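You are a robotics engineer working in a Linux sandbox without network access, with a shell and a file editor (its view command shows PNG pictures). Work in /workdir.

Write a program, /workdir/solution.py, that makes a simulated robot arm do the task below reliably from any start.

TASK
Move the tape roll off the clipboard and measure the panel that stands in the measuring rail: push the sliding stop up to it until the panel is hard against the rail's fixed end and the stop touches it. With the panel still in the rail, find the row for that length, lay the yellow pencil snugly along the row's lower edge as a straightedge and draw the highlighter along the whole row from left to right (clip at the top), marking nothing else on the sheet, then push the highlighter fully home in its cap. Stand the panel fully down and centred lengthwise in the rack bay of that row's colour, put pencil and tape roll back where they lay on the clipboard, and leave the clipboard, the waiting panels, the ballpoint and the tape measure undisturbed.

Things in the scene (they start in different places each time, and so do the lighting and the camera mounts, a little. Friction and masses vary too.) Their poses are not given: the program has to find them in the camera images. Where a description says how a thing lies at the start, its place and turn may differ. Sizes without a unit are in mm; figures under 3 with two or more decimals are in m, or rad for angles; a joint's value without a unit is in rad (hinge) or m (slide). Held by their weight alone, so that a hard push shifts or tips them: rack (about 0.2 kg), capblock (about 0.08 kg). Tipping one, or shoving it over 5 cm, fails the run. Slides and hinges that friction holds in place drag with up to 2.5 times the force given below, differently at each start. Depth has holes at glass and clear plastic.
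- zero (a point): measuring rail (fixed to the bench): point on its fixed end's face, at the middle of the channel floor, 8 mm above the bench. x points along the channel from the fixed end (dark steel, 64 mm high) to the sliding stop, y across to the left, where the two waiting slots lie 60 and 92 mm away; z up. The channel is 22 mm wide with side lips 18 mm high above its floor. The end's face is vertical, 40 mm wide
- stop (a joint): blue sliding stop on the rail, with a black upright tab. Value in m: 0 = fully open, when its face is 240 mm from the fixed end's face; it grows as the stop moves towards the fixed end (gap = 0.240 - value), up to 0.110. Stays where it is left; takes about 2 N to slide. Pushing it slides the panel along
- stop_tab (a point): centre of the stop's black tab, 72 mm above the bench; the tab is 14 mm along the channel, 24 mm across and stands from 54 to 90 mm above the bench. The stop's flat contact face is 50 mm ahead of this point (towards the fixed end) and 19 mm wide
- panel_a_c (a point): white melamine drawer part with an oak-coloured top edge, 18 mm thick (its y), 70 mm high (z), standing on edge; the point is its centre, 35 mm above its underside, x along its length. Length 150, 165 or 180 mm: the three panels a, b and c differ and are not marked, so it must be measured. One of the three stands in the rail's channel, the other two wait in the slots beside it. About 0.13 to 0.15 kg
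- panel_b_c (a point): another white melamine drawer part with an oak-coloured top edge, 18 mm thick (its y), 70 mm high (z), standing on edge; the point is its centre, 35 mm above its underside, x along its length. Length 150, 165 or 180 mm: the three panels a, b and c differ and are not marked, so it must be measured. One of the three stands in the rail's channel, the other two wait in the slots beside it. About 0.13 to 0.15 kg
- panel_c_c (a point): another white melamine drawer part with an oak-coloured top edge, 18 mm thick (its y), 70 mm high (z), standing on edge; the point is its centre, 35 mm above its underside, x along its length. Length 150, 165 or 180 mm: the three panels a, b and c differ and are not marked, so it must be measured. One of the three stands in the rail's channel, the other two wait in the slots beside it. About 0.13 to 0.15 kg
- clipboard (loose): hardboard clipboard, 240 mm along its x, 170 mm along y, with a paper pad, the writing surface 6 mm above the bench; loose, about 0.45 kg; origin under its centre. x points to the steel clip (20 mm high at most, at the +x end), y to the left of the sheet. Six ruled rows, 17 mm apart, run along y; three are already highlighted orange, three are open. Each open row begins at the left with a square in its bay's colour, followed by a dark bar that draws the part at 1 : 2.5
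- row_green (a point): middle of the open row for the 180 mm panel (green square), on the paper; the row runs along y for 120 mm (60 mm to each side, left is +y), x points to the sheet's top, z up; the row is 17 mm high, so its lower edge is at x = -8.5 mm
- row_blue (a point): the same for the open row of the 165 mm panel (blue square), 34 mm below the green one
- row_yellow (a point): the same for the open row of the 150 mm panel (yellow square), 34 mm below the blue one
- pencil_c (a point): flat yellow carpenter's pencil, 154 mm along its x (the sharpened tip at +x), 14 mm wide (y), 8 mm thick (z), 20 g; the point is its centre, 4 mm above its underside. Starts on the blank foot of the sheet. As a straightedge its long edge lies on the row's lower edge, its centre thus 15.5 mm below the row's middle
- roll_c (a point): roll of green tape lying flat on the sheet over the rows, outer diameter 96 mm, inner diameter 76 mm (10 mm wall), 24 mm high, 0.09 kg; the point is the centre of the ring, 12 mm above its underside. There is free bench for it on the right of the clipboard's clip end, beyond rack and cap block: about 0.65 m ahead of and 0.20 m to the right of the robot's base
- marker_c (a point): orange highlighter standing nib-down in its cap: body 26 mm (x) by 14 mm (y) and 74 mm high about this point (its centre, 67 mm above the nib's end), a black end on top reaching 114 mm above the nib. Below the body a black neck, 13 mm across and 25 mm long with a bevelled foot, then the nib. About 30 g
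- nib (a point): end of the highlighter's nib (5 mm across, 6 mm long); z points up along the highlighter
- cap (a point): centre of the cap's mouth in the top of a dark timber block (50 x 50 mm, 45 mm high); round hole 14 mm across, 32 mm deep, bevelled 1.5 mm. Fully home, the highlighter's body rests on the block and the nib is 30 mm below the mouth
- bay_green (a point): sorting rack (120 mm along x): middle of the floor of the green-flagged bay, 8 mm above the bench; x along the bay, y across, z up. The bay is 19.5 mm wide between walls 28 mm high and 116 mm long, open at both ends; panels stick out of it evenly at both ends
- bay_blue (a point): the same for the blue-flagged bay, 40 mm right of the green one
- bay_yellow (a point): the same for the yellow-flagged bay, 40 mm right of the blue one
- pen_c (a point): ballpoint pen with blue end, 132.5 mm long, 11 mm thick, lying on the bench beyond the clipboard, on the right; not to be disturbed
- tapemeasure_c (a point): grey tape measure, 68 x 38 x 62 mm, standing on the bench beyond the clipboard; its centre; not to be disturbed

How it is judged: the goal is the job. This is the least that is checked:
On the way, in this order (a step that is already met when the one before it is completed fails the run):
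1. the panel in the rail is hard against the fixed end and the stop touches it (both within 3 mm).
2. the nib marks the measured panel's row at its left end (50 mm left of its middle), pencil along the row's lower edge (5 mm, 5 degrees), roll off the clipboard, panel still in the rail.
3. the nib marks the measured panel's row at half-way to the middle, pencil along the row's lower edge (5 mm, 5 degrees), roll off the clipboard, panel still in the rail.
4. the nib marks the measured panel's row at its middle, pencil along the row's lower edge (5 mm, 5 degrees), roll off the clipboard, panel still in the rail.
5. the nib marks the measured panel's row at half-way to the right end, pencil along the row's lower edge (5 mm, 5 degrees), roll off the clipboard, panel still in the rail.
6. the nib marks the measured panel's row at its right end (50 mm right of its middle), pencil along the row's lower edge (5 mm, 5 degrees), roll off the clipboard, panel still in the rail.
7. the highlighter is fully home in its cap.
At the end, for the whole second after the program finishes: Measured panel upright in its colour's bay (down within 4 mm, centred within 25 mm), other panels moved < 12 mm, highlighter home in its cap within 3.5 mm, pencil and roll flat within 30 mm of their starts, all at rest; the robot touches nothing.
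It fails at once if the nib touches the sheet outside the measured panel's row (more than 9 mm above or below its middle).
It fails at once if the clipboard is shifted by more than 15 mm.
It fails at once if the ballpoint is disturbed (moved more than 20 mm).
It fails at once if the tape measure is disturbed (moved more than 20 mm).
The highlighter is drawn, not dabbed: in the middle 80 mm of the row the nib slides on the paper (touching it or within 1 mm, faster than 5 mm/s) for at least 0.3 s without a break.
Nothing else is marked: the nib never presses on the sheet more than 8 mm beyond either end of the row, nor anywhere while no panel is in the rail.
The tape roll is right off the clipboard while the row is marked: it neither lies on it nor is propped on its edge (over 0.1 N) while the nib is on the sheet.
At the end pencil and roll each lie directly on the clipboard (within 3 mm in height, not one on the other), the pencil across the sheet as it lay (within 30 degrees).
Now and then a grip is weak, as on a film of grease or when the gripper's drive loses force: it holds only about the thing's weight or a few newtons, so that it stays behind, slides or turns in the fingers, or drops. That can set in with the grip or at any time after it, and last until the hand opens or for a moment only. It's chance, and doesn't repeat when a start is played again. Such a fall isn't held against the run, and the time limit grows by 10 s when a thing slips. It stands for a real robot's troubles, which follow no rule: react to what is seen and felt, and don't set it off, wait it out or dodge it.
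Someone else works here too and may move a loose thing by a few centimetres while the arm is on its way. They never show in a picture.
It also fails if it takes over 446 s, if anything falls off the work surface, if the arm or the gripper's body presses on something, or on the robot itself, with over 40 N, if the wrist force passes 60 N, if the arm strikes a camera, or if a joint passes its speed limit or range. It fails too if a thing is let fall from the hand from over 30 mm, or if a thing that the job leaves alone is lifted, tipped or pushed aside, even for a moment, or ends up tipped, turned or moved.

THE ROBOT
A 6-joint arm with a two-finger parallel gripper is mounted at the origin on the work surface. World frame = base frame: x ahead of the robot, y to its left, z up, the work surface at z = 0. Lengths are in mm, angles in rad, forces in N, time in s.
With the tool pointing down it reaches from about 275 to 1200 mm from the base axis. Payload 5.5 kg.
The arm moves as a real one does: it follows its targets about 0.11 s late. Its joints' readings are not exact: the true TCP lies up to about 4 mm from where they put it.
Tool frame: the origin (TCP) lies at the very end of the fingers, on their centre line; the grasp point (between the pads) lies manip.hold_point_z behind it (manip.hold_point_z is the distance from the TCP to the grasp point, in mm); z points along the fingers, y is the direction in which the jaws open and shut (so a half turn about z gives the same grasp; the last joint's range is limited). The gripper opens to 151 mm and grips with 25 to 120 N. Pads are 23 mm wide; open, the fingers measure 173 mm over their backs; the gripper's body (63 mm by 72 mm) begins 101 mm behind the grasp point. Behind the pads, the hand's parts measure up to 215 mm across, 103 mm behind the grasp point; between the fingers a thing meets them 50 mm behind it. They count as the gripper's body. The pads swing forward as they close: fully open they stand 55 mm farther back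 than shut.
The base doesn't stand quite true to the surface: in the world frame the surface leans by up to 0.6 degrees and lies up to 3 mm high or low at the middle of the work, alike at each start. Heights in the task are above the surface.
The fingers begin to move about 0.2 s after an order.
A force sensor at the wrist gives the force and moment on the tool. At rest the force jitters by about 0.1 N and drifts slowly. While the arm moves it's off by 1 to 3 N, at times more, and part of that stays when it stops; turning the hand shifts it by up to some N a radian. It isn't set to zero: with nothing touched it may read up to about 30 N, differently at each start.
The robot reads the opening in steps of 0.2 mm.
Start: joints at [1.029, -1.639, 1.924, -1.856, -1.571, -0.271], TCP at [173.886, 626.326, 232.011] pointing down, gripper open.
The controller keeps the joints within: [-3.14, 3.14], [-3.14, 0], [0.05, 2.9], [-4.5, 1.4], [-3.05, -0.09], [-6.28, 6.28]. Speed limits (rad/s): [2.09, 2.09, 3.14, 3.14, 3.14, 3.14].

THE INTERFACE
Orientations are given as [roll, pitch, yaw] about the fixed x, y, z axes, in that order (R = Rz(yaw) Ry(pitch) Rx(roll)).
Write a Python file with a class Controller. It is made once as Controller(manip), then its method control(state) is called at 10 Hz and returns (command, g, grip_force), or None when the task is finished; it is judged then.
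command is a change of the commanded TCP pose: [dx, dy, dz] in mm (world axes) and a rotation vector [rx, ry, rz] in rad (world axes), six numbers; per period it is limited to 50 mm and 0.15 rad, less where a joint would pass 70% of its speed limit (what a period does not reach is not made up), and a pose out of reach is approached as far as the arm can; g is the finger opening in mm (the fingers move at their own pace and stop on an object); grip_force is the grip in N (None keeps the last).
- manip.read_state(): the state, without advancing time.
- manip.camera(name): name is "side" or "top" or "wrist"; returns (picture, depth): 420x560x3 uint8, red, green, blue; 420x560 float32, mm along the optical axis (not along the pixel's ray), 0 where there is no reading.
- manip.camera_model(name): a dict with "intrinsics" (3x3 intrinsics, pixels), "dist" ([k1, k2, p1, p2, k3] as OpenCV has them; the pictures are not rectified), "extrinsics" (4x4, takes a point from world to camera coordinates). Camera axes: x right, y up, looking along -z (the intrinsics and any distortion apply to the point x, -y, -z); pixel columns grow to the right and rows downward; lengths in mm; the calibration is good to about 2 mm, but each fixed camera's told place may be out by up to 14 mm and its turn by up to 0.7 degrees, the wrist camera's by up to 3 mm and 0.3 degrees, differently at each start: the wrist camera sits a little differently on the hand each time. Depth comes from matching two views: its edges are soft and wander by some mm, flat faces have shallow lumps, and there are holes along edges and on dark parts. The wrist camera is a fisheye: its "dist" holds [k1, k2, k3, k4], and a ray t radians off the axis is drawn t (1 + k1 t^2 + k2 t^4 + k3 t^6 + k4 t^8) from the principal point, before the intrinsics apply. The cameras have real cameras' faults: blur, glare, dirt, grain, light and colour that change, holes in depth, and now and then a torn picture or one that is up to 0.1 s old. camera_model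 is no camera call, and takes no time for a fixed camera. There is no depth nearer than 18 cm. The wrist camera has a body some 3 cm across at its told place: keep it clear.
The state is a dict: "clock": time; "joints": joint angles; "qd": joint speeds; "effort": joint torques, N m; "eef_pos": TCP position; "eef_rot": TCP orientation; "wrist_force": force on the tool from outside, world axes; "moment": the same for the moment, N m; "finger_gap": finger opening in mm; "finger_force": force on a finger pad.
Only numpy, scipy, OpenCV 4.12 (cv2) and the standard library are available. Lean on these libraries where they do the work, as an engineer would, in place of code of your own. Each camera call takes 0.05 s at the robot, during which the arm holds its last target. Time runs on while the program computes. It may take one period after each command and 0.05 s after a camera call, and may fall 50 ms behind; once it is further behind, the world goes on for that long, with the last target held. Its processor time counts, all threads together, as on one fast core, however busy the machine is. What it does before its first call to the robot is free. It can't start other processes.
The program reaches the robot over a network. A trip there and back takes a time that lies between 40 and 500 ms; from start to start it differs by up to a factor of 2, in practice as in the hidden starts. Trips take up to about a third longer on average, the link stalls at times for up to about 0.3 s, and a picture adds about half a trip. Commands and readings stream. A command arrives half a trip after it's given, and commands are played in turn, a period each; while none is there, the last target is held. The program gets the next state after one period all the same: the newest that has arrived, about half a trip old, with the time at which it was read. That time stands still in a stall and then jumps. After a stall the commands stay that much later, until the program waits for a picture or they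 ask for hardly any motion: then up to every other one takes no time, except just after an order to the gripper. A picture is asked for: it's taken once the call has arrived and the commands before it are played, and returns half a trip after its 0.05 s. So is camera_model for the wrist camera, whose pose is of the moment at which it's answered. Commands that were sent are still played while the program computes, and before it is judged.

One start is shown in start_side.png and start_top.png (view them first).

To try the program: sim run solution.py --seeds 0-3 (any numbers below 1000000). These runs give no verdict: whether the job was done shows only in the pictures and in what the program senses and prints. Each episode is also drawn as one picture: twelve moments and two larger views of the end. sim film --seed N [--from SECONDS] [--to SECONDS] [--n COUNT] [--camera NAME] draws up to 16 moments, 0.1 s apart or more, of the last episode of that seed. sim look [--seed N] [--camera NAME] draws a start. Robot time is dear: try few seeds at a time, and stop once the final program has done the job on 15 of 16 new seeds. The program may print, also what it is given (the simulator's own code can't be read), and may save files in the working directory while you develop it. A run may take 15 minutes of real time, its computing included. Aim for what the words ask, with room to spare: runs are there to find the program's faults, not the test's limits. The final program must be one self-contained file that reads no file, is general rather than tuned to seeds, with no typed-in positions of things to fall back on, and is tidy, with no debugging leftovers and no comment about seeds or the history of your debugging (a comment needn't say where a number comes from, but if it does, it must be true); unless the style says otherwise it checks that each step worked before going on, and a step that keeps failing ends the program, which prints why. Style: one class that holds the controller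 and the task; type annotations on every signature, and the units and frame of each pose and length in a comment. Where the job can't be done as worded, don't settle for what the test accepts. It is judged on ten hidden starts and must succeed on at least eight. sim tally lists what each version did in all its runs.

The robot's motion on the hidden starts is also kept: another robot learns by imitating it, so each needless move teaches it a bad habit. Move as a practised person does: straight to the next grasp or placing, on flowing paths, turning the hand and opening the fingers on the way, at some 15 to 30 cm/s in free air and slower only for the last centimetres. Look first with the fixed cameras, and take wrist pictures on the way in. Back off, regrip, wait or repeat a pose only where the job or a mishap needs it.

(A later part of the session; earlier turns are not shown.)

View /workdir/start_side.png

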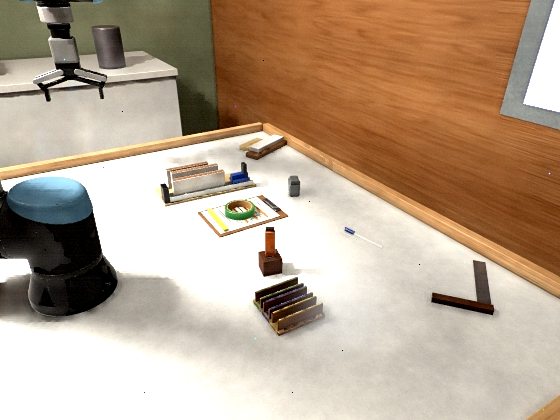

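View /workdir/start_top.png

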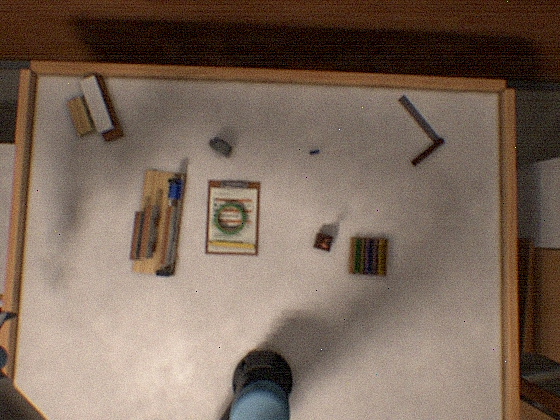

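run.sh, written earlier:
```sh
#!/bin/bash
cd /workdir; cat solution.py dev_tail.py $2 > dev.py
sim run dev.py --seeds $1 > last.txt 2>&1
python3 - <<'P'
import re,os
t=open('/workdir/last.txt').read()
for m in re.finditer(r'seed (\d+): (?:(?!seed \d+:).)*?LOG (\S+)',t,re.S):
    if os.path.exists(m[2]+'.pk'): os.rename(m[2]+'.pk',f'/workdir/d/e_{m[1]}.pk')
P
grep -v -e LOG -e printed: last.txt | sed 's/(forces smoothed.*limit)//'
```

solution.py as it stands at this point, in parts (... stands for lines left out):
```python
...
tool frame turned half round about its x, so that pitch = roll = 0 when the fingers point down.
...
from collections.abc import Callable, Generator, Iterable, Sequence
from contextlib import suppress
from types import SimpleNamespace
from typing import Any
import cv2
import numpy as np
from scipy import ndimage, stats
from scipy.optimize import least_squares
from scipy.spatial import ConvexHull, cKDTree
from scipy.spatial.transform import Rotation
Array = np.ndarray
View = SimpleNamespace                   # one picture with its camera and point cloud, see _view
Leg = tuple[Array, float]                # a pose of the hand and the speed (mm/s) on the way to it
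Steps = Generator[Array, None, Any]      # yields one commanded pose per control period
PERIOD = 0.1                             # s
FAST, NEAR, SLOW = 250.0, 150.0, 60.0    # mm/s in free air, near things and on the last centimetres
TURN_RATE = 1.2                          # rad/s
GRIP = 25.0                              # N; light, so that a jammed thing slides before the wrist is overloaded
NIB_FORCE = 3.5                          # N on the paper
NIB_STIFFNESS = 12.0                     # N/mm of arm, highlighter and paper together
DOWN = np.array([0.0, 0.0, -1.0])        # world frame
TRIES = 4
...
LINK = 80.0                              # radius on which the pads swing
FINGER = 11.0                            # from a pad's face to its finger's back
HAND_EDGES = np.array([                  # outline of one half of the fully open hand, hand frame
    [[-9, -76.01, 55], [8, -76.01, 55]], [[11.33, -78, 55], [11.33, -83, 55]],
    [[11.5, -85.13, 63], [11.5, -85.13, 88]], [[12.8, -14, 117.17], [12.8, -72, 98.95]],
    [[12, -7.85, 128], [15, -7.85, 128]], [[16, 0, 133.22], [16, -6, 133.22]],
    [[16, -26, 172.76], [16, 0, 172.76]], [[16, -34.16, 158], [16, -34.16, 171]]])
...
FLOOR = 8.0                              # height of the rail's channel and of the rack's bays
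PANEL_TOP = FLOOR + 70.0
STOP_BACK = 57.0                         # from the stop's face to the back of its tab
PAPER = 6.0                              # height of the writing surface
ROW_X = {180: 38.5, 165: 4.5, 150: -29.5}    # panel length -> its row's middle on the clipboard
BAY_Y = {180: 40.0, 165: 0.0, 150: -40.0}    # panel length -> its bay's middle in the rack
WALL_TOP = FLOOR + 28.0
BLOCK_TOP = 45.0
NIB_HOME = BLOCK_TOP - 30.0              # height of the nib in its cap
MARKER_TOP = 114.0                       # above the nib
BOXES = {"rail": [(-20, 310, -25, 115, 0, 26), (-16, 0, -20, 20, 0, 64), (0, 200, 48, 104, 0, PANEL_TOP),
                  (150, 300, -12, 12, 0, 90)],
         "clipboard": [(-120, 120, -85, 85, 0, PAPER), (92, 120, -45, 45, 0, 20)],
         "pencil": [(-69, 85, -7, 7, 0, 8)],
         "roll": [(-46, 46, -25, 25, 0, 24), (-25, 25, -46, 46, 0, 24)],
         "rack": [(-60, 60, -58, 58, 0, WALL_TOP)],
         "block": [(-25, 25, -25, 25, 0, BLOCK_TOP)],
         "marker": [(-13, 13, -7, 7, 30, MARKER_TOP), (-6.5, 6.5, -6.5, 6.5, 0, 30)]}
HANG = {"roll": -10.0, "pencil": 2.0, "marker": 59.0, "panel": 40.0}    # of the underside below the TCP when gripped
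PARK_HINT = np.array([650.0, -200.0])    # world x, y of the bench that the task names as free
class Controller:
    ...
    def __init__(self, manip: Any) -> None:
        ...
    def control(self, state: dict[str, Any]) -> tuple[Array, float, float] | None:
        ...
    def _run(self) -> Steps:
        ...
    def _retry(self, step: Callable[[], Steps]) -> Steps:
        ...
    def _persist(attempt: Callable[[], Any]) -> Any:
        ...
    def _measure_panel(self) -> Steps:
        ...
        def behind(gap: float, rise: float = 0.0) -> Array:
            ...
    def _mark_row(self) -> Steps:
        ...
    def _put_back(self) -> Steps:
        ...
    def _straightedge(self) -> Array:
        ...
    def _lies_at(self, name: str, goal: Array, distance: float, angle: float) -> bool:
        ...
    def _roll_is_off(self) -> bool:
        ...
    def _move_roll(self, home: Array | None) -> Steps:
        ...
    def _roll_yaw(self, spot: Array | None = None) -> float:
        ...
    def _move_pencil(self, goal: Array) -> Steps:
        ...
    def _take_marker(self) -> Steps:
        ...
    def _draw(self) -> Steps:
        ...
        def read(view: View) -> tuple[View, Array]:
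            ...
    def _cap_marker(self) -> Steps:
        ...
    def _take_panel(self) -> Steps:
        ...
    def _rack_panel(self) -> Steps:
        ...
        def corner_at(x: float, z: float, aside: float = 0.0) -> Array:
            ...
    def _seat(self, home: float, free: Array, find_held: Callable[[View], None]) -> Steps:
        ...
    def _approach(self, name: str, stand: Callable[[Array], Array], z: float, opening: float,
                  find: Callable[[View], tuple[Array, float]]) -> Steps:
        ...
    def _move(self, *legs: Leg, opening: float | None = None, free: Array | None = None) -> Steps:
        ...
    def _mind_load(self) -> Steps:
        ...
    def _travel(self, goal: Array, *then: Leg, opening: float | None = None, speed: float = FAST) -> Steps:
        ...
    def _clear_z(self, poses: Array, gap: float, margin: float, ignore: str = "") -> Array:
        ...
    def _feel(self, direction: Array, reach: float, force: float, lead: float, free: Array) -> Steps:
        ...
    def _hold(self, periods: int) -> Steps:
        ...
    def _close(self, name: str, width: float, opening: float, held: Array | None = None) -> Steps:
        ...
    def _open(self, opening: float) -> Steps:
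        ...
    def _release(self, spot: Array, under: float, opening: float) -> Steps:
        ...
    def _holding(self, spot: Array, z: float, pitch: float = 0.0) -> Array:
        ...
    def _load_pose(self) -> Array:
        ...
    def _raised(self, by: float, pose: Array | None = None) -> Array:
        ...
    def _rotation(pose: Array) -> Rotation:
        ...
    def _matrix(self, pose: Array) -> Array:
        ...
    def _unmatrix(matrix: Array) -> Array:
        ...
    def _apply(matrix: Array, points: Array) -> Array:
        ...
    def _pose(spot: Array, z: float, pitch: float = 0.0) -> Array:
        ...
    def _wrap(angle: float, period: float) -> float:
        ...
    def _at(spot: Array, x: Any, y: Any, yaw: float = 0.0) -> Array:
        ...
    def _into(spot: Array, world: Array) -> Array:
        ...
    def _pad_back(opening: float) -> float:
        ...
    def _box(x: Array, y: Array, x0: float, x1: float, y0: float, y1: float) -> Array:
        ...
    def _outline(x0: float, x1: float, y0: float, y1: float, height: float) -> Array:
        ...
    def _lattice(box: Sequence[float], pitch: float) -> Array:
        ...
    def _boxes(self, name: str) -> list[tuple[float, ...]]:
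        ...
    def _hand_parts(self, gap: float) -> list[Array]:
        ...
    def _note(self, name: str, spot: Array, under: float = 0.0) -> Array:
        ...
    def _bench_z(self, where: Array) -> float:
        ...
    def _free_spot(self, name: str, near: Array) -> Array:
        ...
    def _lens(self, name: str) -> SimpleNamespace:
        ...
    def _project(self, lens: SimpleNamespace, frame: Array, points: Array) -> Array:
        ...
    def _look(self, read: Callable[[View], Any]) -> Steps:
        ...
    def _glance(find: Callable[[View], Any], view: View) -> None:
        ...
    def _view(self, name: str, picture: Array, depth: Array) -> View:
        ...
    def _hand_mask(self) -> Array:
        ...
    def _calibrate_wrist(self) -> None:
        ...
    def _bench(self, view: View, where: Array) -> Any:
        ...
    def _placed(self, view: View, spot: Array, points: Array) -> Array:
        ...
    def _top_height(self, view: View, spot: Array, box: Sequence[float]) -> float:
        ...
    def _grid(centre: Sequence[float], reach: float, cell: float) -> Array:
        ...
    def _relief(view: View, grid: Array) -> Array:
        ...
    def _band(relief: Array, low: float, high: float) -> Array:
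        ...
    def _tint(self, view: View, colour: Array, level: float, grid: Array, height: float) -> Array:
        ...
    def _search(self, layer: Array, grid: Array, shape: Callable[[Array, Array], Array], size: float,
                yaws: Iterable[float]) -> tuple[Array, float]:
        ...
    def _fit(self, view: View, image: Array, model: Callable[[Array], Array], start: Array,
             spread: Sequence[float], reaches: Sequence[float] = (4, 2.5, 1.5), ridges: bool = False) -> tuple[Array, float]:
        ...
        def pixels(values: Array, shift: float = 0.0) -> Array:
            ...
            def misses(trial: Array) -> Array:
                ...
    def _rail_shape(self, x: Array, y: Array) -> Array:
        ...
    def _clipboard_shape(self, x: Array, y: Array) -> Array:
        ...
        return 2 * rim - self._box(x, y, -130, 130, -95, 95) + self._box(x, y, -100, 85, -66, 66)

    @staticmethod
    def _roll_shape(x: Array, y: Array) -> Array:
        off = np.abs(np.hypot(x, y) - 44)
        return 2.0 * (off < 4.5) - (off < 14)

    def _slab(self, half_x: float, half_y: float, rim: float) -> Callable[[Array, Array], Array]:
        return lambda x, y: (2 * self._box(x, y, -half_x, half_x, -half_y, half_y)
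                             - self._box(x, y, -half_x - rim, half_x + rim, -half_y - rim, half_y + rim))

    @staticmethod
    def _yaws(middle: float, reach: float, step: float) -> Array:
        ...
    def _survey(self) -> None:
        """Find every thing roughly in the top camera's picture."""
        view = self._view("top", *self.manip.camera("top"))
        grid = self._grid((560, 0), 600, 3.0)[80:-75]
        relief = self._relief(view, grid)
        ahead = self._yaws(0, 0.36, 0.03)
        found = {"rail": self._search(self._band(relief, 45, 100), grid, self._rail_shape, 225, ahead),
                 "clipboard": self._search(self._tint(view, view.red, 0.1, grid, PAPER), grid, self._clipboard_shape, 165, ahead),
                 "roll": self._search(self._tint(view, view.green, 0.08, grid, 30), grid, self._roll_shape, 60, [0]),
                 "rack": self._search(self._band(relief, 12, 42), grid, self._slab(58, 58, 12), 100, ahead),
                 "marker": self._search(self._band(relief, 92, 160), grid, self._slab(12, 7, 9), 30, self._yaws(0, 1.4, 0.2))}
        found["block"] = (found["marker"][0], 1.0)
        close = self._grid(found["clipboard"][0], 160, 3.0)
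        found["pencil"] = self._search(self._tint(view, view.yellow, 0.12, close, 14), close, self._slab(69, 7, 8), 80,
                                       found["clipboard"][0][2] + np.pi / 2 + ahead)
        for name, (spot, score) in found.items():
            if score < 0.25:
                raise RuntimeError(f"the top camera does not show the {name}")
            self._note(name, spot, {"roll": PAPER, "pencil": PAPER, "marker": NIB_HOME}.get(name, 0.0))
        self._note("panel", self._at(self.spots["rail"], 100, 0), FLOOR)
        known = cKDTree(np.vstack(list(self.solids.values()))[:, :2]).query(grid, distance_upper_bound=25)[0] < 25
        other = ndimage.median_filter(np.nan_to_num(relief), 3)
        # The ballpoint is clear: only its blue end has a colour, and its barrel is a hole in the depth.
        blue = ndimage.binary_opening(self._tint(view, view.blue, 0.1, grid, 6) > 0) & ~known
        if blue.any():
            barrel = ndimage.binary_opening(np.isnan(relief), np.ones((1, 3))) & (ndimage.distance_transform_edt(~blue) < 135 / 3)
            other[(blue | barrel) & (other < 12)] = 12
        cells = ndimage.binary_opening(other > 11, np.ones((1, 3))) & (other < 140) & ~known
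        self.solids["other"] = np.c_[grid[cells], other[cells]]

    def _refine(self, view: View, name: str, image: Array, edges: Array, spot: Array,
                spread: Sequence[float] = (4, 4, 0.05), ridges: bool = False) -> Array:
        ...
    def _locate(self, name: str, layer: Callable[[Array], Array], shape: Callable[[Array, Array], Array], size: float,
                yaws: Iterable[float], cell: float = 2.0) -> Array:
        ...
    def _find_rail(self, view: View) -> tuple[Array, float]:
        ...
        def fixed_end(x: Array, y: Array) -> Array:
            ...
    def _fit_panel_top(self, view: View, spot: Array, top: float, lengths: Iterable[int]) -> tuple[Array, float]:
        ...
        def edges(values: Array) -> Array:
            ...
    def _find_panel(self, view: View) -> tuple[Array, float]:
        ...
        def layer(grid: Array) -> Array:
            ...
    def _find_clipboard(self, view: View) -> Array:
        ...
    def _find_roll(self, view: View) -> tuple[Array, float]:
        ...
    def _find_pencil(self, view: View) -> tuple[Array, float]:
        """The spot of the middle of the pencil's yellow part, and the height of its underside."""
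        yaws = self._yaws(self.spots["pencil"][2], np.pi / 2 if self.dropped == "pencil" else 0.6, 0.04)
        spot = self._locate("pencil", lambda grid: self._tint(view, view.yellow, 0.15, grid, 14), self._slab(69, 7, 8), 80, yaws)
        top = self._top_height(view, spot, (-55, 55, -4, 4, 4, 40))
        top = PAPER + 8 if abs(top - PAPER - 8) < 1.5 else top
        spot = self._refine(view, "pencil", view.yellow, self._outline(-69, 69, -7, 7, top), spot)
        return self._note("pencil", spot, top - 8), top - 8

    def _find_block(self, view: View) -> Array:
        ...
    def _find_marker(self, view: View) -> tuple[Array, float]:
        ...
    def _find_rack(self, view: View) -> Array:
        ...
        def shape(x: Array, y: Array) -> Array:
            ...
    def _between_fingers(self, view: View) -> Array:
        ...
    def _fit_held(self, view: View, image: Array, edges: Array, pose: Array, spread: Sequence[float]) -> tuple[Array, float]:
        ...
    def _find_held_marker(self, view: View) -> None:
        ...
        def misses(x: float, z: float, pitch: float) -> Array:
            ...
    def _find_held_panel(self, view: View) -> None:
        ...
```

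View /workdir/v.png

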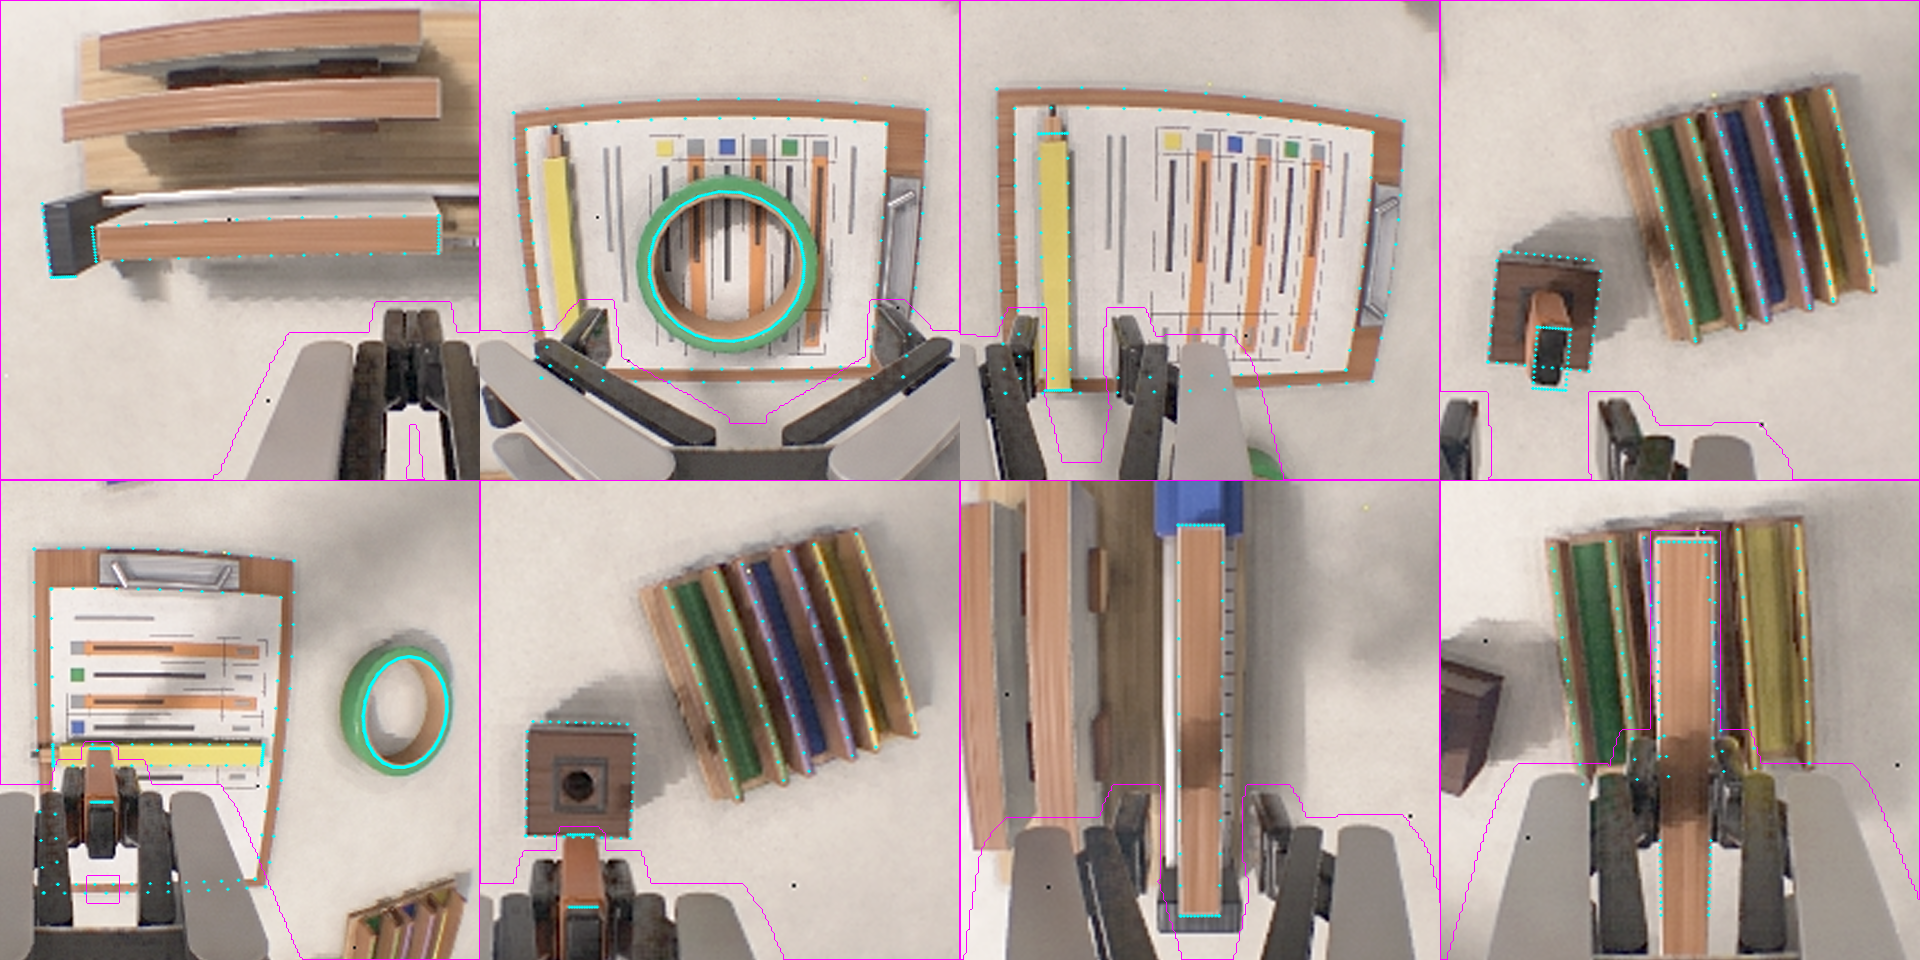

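```bash
cd /workdir; python3 - <<'E'
s=open('solution.py').read()
def rep(a,b):
    global s
    assert a in s,a
    s=s.replace(a,b)
rep('"pencil": [(-69, 85, -7, 7, 0, 8)]','"pencil": [(-77, 77, -7, 7, 0, 8)]')
rep('self._slab(69, 7, 8)','self._pencil_shape')
rep('self._pencil_shape, 80','self._pencil_shape, 88')
rep('self._outline(-69, 69, -7, 7, top)','self._outline(-77, 57, -7, 7, top)')
rep("The spot of the middle of the pencil's yellow part, and","The pencil's spot and")
rep('''    def _slab(self''','''    def _pencil_shape(self, x: Array, y: Array) -> Array:
        return self._slab(67, 7, 8)(x + 10, y)

    def _slab(self''')
open('solution.py','w').write(s)
E
time ./run.sh 0-3
```

```text
seed 0: ran (76.75 s, 1.96 s of it while the program computed)
  peaks : {'wrist_N': 21.02, 'joint_speed': 0.37}
    The panel measures 165.8 mm: it is the 165 mm part
    held marker [-7.1500e-01 -5.9266e+01  1.8000e-02] [-9.4000e-01 -0.0000e+00 -5.9266e+01 -0.0000e+00  1.4000e-02 -0.0000e+00] 1.0
    nib -0.10076764575239672
    stroke 2.1219199458646347 3.6201842466756062 -0.19236340063432553
    held marker [-5.1600e-01 -5.9183e+01  1.5000e-02] [-8.8300e-01  0.0000e+00 -5.9183e+01  0.0000e+00  1.2000e-02  0.0000e+00] 1.0
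    seat True 0.15816522448980308
    held panel [-1.83470e+00  3.72800e-01 -4.03211e+01  7.30000e-03  6.10000e-03
     -0.00000e+00] 0.6571428571428571
    seat True 0.2423710071033529
    Done
seed 1: ran (85.33 s, 2.04 s of it while the program computed)
  peaks : {'wrist_N': 23.17, 'joint_speed': 0.36}
    The panel measures 151.1 mm: it is the 150 mm part
    held marker [ 3.1500e+00 -5.9107e+01  3.0000e-03] [ 1.4260e+00 -0.0000e+00 -5.9107e+01  0.0000e+00  1.8000e-02  0.0000e+00] 1.0
    nib -0.18524553351845174
    stroke 1.6047394740639005 3.931493480301155 -0.28662989437447534
    held marker [ 2.566e+00 -5.905e+01  1.100e-02] [ 1.485e+00  0.000e+00 -5.905e+01 -0.000e+00  1.600e-02 -0.000e+00] 1.0
    seat True 0.059484489922326134
    held panel [-2.33920e+00  6.33100e-01 -3.99166e+01  7.60000e-03  1.50000e-02
     -0.00000e+00] 0.6185567010309279
    seat True 1.2617519238880757
    Done
seed 2: ran (88.08 s, 2.52 s of it while the program computed)
  peaks : {'wrist_N': 24.0, 'joint_speed': 0.42}; upsets: ['rack was moved 19 mm at 58.3 s']
    The panel measures 181.5 mm: it is the 180 mm part
    held marker [ 1.7900e-01 -5.8633e+01  2.0000e-03] [-1.1610e+00 -0.0000e+00 -5.8633e+01  0.0000e+00  8.0000e-03  0.0000e+00] 1.0
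    nib -0.1257286641715396
    stroke 1.6355626436195294 4.092393042645457 -0.18235839824667183
    held marker [-2.7000e-02 -5.8598e+01  4.0000e-03] [-1.1210e+00  0.0000e+00 -5.8598e+01  0.0000e+00  1.1000e-02  0.0000e+00] 1.0
    seat True 0.0797914149418606
    held panel [-1.31090e+00 -2.50300e-01 -4.00751e+01 -8.90000e-03  6.30000e-03
      0.00000e+00] 0.672566371681416
    The panel's corner sits on a wall of the bay
    held panel [-4.92000e-01  1.97000e-02 -3.97899e+01  3.30000e-03 -7.20000e-03
      0.00000e+00] 0.7699115044247787
    seat True 1.2097230769792455
    Done
seed 3: ran (114.86 s, 3.95 s of it while the program computed)
  peaks : {'wrist_N': 30.8, 'joint_speed': 0.38}; upsets: ['rack was moved 25 mm at 15.8 s']
    The panel measures 181.5 mm: it is the 180 mm part
    held marker [-8.2100e-01 -5.8659e+01  1.6000e-02] [-1.4400e-01 -0.0000e+00 -5.8659e+01  0.0000e+00  2.0000e-03  0.0000e+00] 1.0
    nib -0.2615859783003236
    stroke 1.8415247841519111 3.9334884972456914 -0.20886263636273214
    held marker [ 4.2000e-02 -5.8579e+01  8.0000e-03] [-3.8100e-01  0.0000e+00 -5.8579e+01  0.0000e+00  6.0000e-03  0.0000e+00] 1.0
    seat True 0.04599934833447783
    held panel [-3.25500e-01 -1.24200e-01 -6.11533e+01 -4.00000e-04  1.30000e-03
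      0.00000e+00] 0.6730769230769231
    The panel's corner sits on a wall of the bay
    held panel [-2.1626e+00 -2.6790e-01 -6.0640e+01  1.0000e-04  3.3000e-02  0.0000e+00] 0.8846153846153846
    The panel's corner sits on a wall of the bay
    held panel [-4.05290e+00 -2.33200e-01 -6.06369e+01  1.70000e-03  6.15000e-02
      0.00000e+00] 0.8461538461538461
    The panel's corner sits on a wall of the bay
    held panel [-4.33740e+00 -3.10400e-01 -6.05155e+01  1.90000e-03  6.37000e-02
      0.00000e+00] 0.6538461538461539
    The panel's corner sits on a wall of the bay
    Trying again: the panel does not enter its bay
    held panel [-5.79620e+00 -3.33500e-01 -6.00929e+01  2.80000e-03  9.05000e-02
      0.00000e+00] 0.7307692307692307
    The panel's corner sits on a wall of the bay
    held panel [-1.07611e+01 -1.70500e-01 -5.97888e+01  3.30000e-03  1.16900e-01
      0.00000e+00] 0.75
    The panel's corner sits on a wall of the bay
    held panel [-9.34920e+00 -3.13300e-01 -5.94845e+01  2.60000e-03  1.38700e-01
      0.00000e+00] 0.6057692307692307
    The panel's corner sits on a wall of the bay
    held panel [-9.48580e+00 -2.94100e-01 -5.93603e+01  2.70000e-03  1.39300e-01
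      0.00000e+00] 0.625
    The panel's corner sits on a wall of the bay
    Trying again: the panel does not enter its bay
    held panel [-1.11680e+01 -2.36500e-01 -5.90962e+01  1.50000e-03  1.69300e-01
      0.00000e+00] 0.6886792452830188
    The panel's corner sits on a wall of the bay
    held panel [-1.37593e+01 -2.79400e-01 -5.89382e+01 -1.00000e-04  1.70600e-01
      0.00000e+00] 0.6226415094339622
    The panel's corner sits on a wall of the bay
    held panel [-1.35437e+01 -3.66000e-01 -5.87557e+01  2.00000e-03  1.72000e-01
      0.00000e+00] 0.5754716981132075
    The panel's corner sits on a wall of the bay
    held panel [-1.38753e+01 -2.59100e-01 -5.85225e+01  1.50000e-03  1.74200e-01
      0.00000e+00] 0.6792452830188679
    The panel's corner sits on a wall of the bay
    Trying again: the panel does not enter its bay
    held panel [-1.42359e+01 -3.37000e-01 -5.84973e+01  4.90000e-03  1.81100e-01
      0.00000e+00] 0.6826923076923077
    The panel's corner sits on a wall of the bay
    held panel [-1.40127e+01 -2.67100e-01 -5.87821e+01  2.70000e-03  1.77100e-01
      0.00000e+00] 0.6826923076923077
    The panel's corner sits on a wall of the bay
    held panel [-1.38687e+01 -3.26800e-01 -5.85598e+01  5.20000e-03  1.76100e-01
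      0.00000e+00] 0.7452830188679245
    The panel's corner sits on a wall of the bay
    held panel [-1.13871e+01 -3.02800e-01 -5.85015e+01  2.70000e-03  1.77200e-01
      0.00000e+00] 0.660377358490566
    The panel's corner sits on a wall of the bay
    Stopped: the panel does not enter its bay
seed 0 drawn, picture: /workdir/pics/film_26_0.png
seed 1 drawn, picture: /workdir/pics/film_26_1.png
seed 2 drawn, picture: /workdir/pics/film_26_2.png
seed 3 drawn, picture: /workdir/pics/film_26_3.png
4 run

real	3m57.630s
user	0m0.066s
sys	0m0.037s
```

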